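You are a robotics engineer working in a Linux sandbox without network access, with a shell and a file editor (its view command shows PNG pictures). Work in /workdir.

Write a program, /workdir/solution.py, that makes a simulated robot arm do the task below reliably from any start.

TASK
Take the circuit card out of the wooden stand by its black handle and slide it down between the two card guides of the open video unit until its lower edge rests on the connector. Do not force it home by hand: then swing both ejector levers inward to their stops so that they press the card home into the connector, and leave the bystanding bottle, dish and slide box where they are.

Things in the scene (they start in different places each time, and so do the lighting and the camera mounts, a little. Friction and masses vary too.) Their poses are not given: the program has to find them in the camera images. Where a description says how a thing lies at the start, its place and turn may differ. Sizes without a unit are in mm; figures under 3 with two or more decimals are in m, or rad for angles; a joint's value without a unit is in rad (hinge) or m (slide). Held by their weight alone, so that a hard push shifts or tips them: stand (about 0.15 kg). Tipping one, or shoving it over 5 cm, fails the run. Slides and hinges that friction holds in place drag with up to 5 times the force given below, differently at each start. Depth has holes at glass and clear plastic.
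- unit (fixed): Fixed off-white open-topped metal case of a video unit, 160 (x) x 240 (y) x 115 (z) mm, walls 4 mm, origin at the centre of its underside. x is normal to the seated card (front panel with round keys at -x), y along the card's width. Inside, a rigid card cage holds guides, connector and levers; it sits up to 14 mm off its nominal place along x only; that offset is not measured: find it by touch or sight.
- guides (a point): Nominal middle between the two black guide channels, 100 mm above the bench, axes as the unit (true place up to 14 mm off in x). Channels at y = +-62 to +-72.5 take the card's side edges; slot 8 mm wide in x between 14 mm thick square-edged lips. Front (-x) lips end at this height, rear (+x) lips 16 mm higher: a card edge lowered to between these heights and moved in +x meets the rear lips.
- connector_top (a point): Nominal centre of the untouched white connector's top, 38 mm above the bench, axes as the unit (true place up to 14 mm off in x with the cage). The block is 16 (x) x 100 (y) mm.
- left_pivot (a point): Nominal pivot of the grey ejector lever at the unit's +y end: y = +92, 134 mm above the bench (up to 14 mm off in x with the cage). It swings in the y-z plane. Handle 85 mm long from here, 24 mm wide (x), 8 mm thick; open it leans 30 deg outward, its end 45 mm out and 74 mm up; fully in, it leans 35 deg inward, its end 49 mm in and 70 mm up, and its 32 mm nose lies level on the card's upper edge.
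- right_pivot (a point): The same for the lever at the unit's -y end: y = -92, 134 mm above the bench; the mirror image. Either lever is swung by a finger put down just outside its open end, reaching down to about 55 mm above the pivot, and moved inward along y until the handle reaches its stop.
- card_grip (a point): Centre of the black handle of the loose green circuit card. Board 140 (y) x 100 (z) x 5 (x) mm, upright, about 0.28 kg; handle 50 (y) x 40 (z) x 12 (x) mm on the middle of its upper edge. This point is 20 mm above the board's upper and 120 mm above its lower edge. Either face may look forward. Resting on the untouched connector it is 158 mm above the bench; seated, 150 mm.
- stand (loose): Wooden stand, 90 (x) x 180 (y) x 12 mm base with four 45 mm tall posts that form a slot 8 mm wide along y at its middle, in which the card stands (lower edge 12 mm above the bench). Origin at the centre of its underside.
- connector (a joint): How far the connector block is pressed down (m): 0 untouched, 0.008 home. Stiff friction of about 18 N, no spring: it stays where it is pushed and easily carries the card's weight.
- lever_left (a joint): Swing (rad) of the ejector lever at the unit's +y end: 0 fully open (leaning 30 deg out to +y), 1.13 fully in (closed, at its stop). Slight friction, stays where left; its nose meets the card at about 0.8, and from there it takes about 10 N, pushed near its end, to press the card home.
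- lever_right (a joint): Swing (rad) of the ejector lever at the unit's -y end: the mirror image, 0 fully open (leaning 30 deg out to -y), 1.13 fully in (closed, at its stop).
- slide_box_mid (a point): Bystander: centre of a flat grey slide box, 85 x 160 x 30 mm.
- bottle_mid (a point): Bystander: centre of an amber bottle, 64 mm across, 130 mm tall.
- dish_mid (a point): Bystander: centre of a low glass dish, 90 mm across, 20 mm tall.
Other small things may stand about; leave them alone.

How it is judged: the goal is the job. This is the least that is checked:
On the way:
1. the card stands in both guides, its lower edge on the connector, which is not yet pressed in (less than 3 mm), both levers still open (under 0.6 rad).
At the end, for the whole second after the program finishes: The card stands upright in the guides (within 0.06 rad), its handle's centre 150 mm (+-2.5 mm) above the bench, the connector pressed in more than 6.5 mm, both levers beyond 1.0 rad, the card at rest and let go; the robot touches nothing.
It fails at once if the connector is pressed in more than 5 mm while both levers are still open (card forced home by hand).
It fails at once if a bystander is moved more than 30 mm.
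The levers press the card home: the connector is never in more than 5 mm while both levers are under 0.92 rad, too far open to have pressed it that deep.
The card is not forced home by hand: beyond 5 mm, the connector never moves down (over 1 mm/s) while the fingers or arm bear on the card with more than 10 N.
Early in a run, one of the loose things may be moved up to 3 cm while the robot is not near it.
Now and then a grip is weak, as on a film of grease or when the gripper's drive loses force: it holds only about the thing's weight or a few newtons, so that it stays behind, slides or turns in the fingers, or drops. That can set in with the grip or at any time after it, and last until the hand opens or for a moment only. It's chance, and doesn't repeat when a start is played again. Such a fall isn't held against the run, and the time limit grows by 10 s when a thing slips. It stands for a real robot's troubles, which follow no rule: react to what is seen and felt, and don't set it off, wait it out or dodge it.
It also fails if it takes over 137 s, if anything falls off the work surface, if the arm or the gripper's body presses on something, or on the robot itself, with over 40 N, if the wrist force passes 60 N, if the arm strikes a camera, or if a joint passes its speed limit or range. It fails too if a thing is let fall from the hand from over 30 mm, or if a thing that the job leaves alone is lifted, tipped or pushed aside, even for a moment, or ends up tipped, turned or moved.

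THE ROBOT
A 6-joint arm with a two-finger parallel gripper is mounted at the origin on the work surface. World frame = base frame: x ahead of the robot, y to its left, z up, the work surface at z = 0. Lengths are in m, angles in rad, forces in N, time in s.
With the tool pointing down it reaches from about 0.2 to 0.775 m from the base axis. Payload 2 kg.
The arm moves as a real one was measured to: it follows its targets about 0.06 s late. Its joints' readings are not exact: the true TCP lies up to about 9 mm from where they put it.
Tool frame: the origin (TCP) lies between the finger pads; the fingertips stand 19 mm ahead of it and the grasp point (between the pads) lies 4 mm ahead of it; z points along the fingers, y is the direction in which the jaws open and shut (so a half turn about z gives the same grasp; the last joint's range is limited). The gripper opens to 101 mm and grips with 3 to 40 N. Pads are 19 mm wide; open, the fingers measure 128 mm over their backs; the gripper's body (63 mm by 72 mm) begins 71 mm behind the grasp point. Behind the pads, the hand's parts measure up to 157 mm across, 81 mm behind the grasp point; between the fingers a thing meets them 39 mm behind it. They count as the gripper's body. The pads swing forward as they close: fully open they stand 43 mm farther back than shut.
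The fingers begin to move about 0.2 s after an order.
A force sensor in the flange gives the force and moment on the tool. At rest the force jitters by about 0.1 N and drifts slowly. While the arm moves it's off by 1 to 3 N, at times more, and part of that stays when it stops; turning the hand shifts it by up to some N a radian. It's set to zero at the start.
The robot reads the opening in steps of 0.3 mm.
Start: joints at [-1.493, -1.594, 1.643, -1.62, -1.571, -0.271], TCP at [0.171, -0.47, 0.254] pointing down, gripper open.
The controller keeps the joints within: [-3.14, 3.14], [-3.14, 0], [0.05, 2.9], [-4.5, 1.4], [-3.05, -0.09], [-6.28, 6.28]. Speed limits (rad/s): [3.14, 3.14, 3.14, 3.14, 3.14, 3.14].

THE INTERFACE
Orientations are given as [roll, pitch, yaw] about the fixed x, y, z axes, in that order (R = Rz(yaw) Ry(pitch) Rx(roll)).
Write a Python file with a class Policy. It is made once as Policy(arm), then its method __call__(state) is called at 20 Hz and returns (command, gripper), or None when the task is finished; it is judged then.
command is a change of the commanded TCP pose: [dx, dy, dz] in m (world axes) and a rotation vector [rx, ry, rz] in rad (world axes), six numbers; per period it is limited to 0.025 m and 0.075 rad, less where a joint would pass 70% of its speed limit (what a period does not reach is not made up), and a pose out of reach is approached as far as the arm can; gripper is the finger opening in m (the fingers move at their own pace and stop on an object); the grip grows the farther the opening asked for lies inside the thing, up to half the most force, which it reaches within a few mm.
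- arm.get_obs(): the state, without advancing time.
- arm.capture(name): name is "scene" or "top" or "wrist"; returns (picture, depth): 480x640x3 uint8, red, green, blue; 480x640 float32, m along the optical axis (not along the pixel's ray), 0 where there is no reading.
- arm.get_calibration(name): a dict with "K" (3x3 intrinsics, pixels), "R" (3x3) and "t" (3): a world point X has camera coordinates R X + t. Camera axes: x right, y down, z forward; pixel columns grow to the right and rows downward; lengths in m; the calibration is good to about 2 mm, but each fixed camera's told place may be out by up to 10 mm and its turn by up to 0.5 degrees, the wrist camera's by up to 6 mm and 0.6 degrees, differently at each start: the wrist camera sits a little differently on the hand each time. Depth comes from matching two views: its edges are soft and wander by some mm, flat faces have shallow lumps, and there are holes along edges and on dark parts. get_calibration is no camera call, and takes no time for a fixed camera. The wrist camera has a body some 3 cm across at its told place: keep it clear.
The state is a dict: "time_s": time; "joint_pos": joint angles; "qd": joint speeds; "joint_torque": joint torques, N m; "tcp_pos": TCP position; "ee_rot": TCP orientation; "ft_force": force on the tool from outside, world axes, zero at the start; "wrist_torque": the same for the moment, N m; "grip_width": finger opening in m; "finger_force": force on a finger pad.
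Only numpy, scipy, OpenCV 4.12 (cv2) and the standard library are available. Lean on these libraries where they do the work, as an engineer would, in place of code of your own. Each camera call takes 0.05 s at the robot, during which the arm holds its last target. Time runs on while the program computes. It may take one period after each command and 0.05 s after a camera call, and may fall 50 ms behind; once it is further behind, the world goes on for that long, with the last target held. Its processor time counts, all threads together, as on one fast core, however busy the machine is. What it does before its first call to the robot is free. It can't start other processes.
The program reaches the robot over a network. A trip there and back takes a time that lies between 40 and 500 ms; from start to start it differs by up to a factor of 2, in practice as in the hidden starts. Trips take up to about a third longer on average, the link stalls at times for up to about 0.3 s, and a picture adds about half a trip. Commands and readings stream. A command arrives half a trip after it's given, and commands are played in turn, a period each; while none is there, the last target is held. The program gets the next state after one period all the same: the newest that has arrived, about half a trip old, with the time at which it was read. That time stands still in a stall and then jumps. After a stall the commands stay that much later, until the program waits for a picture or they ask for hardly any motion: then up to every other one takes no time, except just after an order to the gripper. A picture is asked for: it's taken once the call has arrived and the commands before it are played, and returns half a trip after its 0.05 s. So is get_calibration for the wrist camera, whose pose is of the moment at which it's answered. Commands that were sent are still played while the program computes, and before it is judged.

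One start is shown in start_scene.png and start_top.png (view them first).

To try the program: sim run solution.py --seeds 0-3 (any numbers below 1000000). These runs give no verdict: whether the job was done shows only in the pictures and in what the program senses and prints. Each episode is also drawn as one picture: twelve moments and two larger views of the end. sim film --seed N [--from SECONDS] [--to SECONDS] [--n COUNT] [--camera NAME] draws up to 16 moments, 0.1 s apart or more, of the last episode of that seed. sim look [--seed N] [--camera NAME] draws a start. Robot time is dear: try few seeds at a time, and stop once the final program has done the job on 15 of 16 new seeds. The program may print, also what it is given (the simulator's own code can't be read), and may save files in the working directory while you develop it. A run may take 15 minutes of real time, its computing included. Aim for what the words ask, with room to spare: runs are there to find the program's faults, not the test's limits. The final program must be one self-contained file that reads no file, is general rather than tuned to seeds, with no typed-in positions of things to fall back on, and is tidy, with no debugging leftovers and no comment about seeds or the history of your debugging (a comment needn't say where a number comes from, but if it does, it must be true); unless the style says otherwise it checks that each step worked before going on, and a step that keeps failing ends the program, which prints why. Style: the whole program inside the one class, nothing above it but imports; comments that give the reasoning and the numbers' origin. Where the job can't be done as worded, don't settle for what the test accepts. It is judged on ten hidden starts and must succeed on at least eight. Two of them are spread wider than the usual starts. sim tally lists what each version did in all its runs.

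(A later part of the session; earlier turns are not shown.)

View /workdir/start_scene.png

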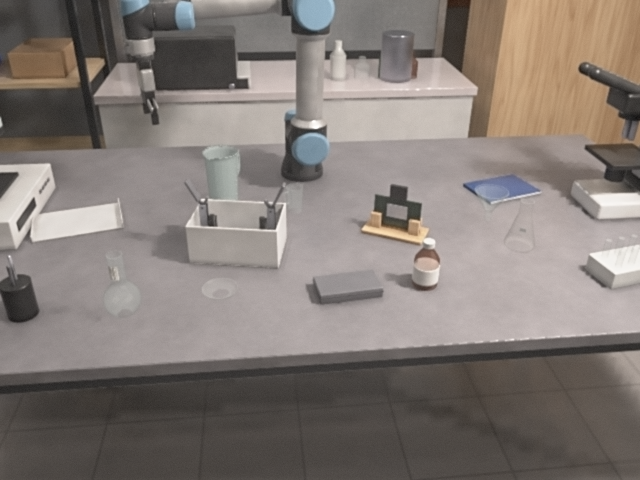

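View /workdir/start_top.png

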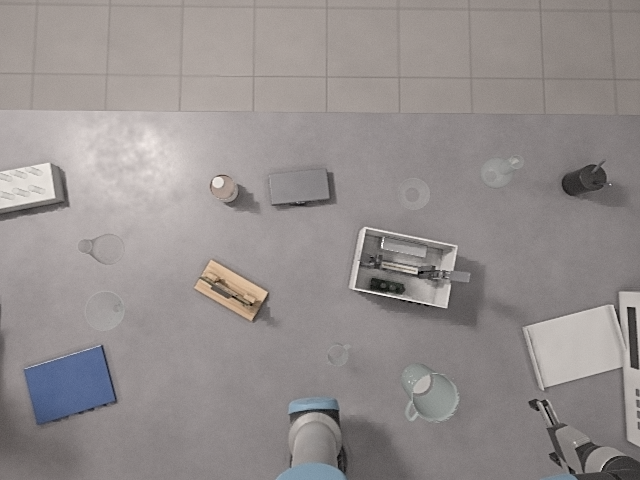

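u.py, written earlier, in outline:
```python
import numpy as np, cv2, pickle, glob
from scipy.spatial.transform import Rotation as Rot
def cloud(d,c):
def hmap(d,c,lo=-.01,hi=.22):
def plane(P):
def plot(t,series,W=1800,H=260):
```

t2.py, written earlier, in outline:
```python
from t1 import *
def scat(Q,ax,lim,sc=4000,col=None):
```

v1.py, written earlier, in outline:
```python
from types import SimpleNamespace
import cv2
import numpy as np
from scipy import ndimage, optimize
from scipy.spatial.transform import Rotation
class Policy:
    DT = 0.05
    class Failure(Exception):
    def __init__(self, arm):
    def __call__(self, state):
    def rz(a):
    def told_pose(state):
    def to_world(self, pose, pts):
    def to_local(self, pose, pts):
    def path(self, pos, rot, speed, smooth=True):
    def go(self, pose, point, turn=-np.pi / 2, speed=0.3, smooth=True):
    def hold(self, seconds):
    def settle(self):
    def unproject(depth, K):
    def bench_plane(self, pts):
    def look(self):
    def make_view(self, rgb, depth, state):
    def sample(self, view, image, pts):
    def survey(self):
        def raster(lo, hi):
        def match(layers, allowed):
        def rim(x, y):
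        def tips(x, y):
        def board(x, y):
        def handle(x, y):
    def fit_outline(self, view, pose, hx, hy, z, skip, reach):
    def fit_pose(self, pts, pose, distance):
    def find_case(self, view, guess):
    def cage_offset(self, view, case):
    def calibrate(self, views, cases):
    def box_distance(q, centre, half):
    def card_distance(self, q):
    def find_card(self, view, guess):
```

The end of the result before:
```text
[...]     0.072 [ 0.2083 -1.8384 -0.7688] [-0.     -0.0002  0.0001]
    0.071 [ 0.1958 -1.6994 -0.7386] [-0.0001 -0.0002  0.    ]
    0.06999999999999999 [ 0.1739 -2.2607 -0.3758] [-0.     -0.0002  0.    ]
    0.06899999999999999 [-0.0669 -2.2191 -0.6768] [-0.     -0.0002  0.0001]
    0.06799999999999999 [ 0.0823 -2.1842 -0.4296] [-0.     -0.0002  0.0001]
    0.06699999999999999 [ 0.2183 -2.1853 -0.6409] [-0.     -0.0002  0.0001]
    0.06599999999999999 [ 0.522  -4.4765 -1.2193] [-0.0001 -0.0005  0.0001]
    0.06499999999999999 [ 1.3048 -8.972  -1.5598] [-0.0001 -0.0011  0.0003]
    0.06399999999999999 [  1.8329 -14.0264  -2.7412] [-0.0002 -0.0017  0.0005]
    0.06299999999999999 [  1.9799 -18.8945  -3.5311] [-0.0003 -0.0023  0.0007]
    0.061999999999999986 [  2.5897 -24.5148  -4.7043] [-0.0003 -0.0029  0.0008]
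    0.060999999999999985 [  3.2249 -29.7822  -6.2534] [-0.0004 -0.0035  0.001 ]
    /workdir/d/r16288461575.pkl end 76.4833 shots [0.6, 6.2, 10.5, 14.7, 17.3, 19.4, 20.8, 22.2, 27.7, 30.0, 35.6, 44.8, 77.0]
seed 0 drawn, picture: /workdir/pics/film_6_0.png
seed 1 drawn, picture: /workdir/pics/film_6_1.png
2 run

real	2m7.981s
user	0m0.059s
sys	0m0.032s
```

```bash
cd /workdir; python3 -c "
from u import *
r=[]
for f in ['d/r16292987755.pkl','d/r16288461575.pkl']:
  S=pickle.load(open(f,'rb'))['shots']
  r.append(np.hstack([S[i]['rgb'][40:400,200:470,::-1] for i in range(6,13)]))
cv2.imwrite('m2.png',np.vstack(r))
logplot('d/r16288461575.pkl',17,46)"
```

View /workdir/pics/film_6_0.png

View /workdir/m2.png

View /workdir/m.png

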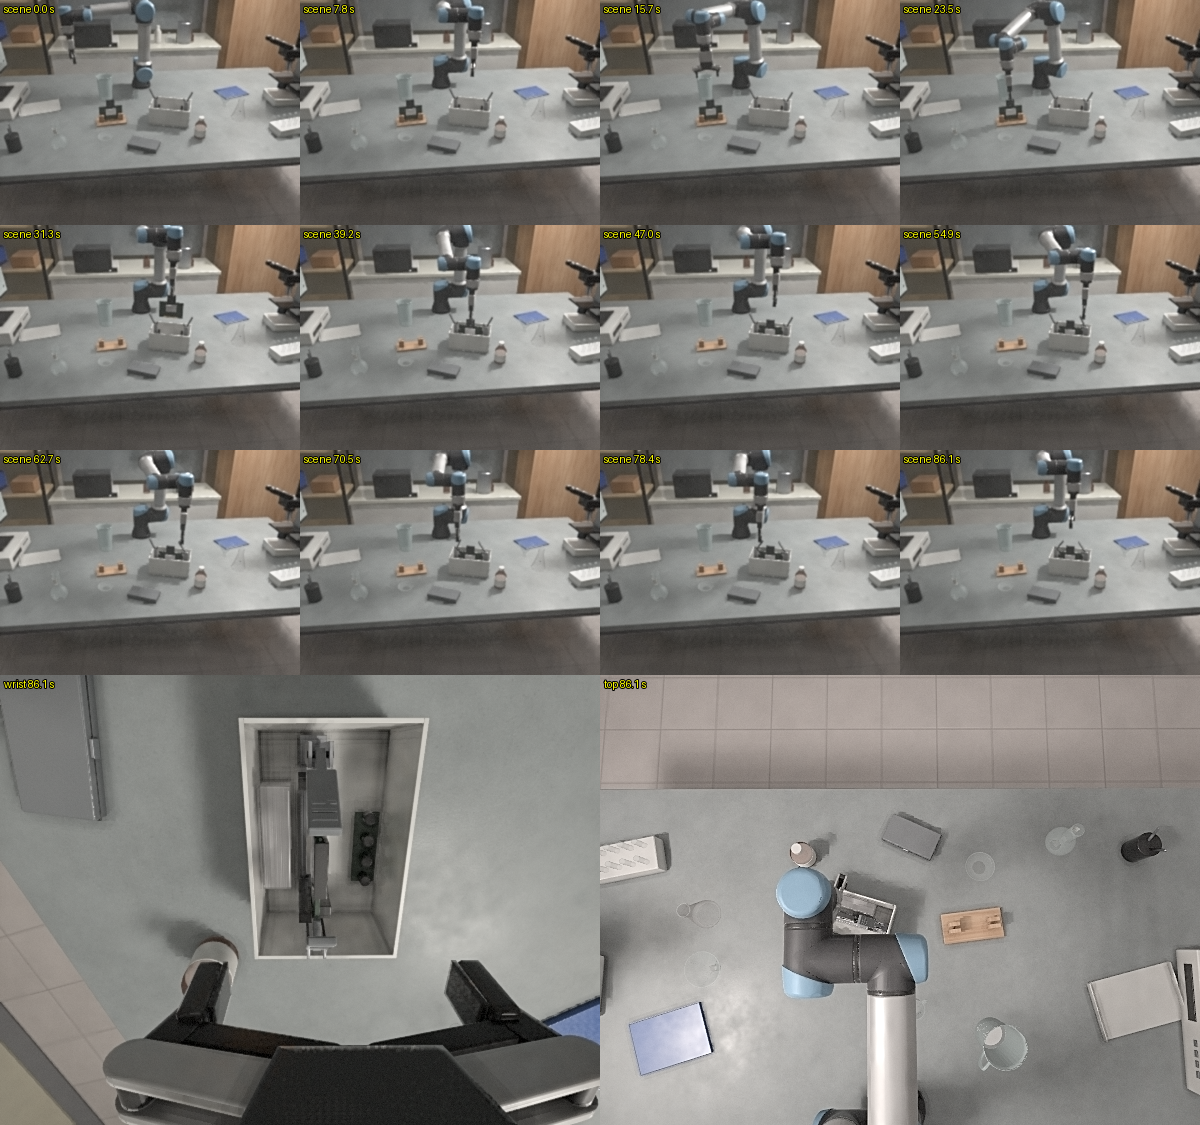

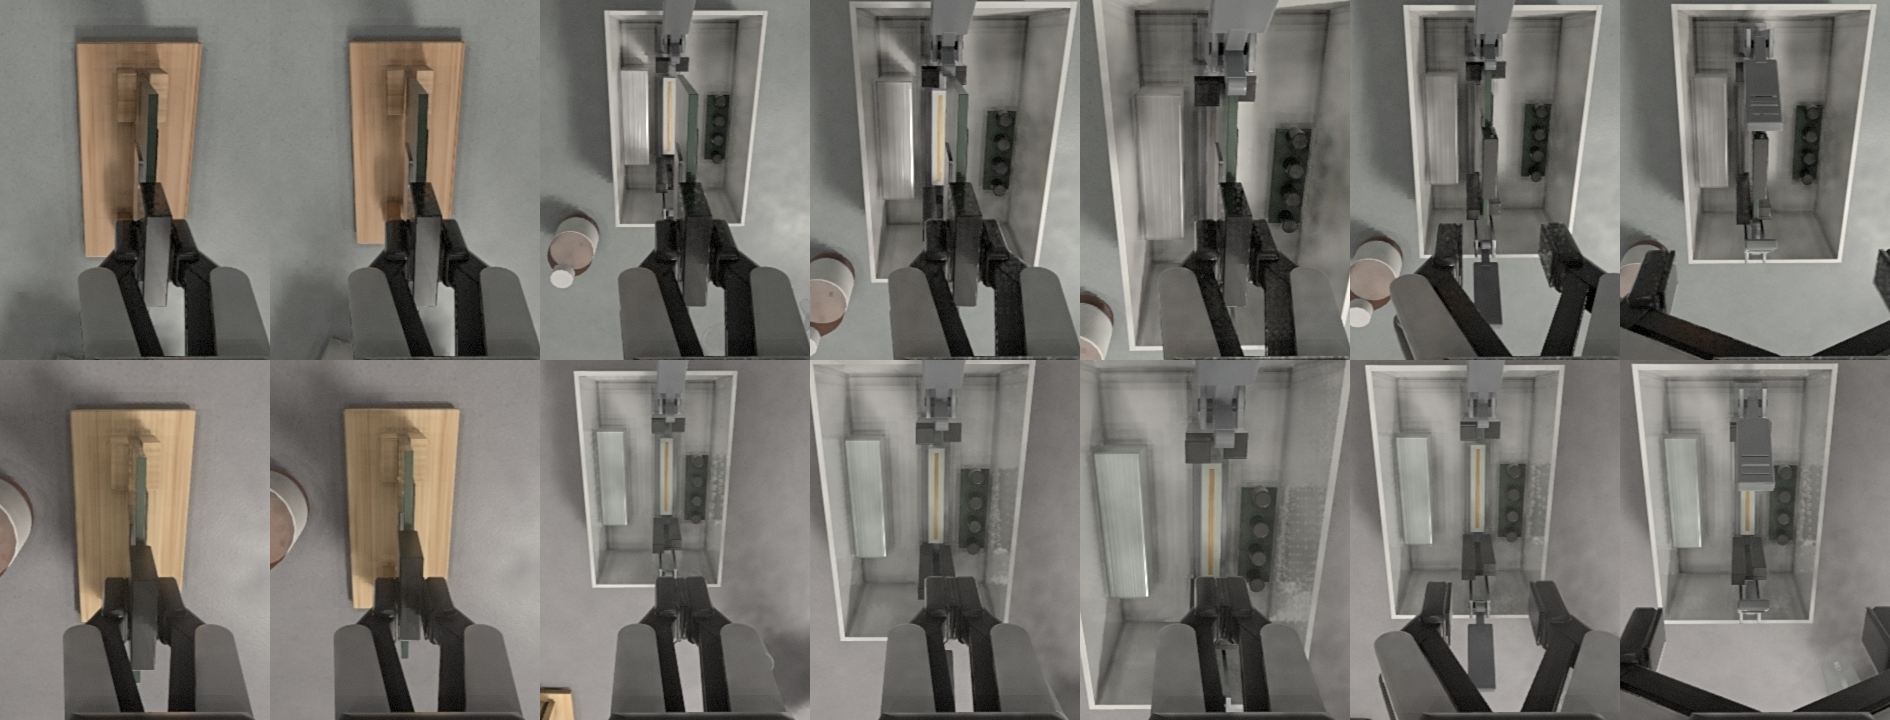

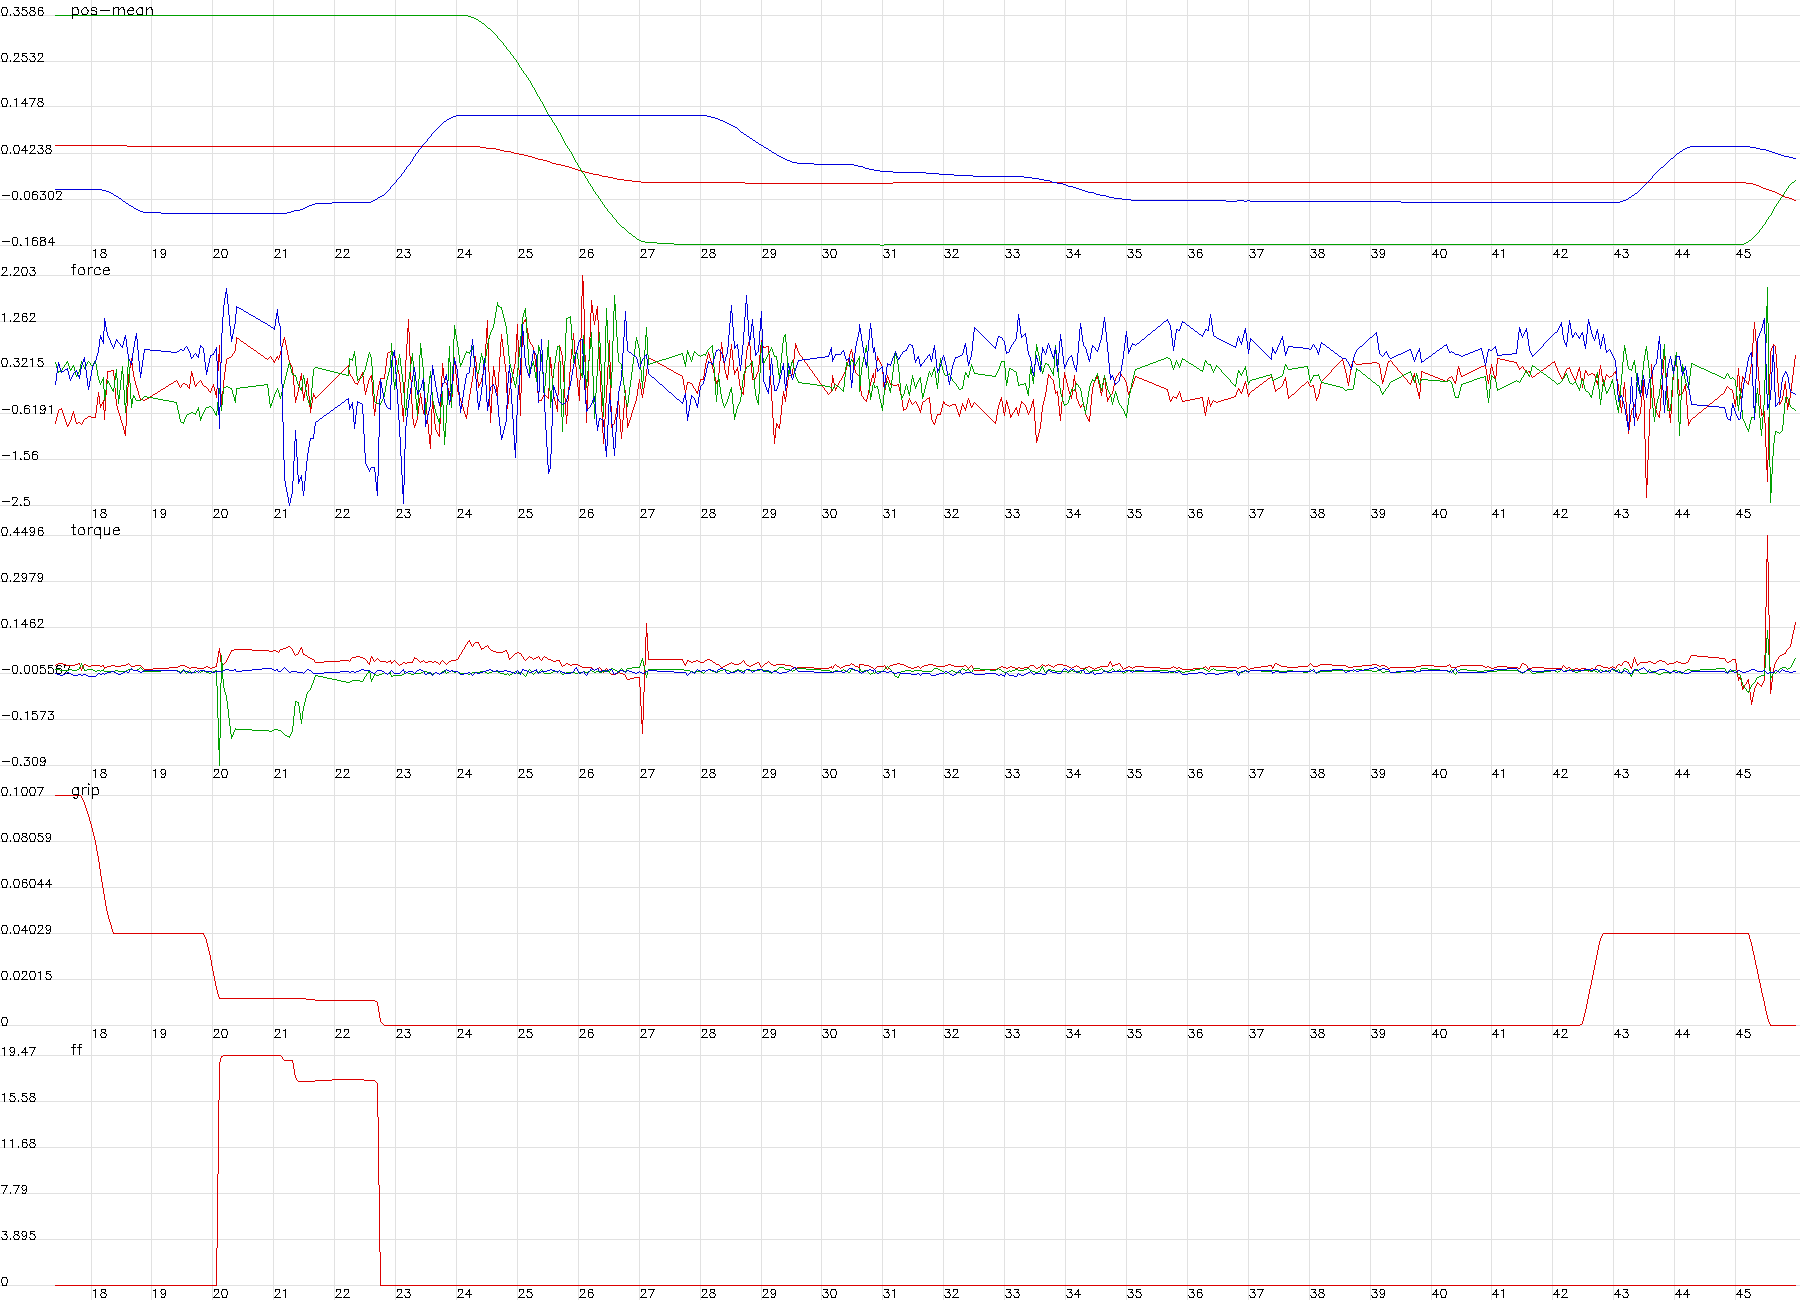

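```bash
cd /workdir; cat > t3.py <<'E'
from t2 import *
from v1 import Policy
p=Policy(None);rows=[];r2=[]
for f,ids in [('d/r16292987755.pkl',[3,6,7,8,9]),('d/r16288461575.pkl',[3,6,7])]:
  S=pickle.load(open(f,'rb'))['shots']
  for i in ids:
    s=S[i];vars(p).update(s['attrs']);d=s['depth'].copy()
    far=cv2.dilate(d,np.ones((3,3)));near=cv2.erode(np.where(d>0,d,9).astype(np.float32),np.ones((3,3)))
    v=p.make_view(s['rgb'],d,s['st']);T=v.in_tool;col=s['rgb'][d>0][:,::-1]
    if i==3:
        m=(np.hypot(*(v.pts[:,:2]-v.pos[:2]).T)<.12)&(T[:,2]>.02);Q=v.pts[m]-np.r_[v.pos[:2],0];Q=Q@Rz(s['st']['ee_rot'][2]+np.pi)
        r2.append(np.hstack([scat(Q,(1,2),((-.1,.1),(0,.16)),col=col[m]),scat(Q,(0,2),((-.05,.05),(0,.16)),col=col[m])]));continue
    m=(abs(T[:,1])<.005)&(T[:,2]<.16)
    rows.append(scat(T[m]*[1,1,-1],(0,2),((-.04,.08),(-.15,.03)),2600,col[m]))
    m=(abs(T[:,1])<.005)&(T[:,2]<.11)&(T[:,2]>-.035)&(T[:,0]>-.03)&(T[:,0]<.09)
    def res(x):
        q=(T[m]-[x[0],0,x[1]])@Rot.from_euler('y',x[2]).as_matrix()
        return p.card_distance(q[:,[1,0,2]]*[1,1,-1])
    x=[0,.004,0]
    for sc in (.008,.002,.001): x=optimize.least_squares(res,x,loss='cauchy',f_scale=sc,x_scale=[1e-3,1e-3,1e-2],gtol=1e-12).x
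    print(i,x*1000,np.mean(abs(res(x))<.0015),m.sum())
cv2.imwrite('m.png',np.hstack(rows));cv2.imwrite('m2.png',np.vstack(r2))
E
python3 t3.py
```

View /workdir/m.png

View /workdir/m2.png

```text
6 [ 1.9535  4.393  -2.9062] 0.9030465212021408 4858
7 [ 1.9923  4.3965 -1.46  ] 0.9243311036789298 4784
8 [ 1.7174  4.4065 -3.672 ] 0.9383515747152111 4477
9 [2.023  4.4387 0.7479] 0.8892740619902121 4904
6 [-0.1596  3.9114 -5.3997] 0.9358690844758957 4522
7 [ -0.7661 -12.352   -0.2771] 0.7852123434158265 3273
```

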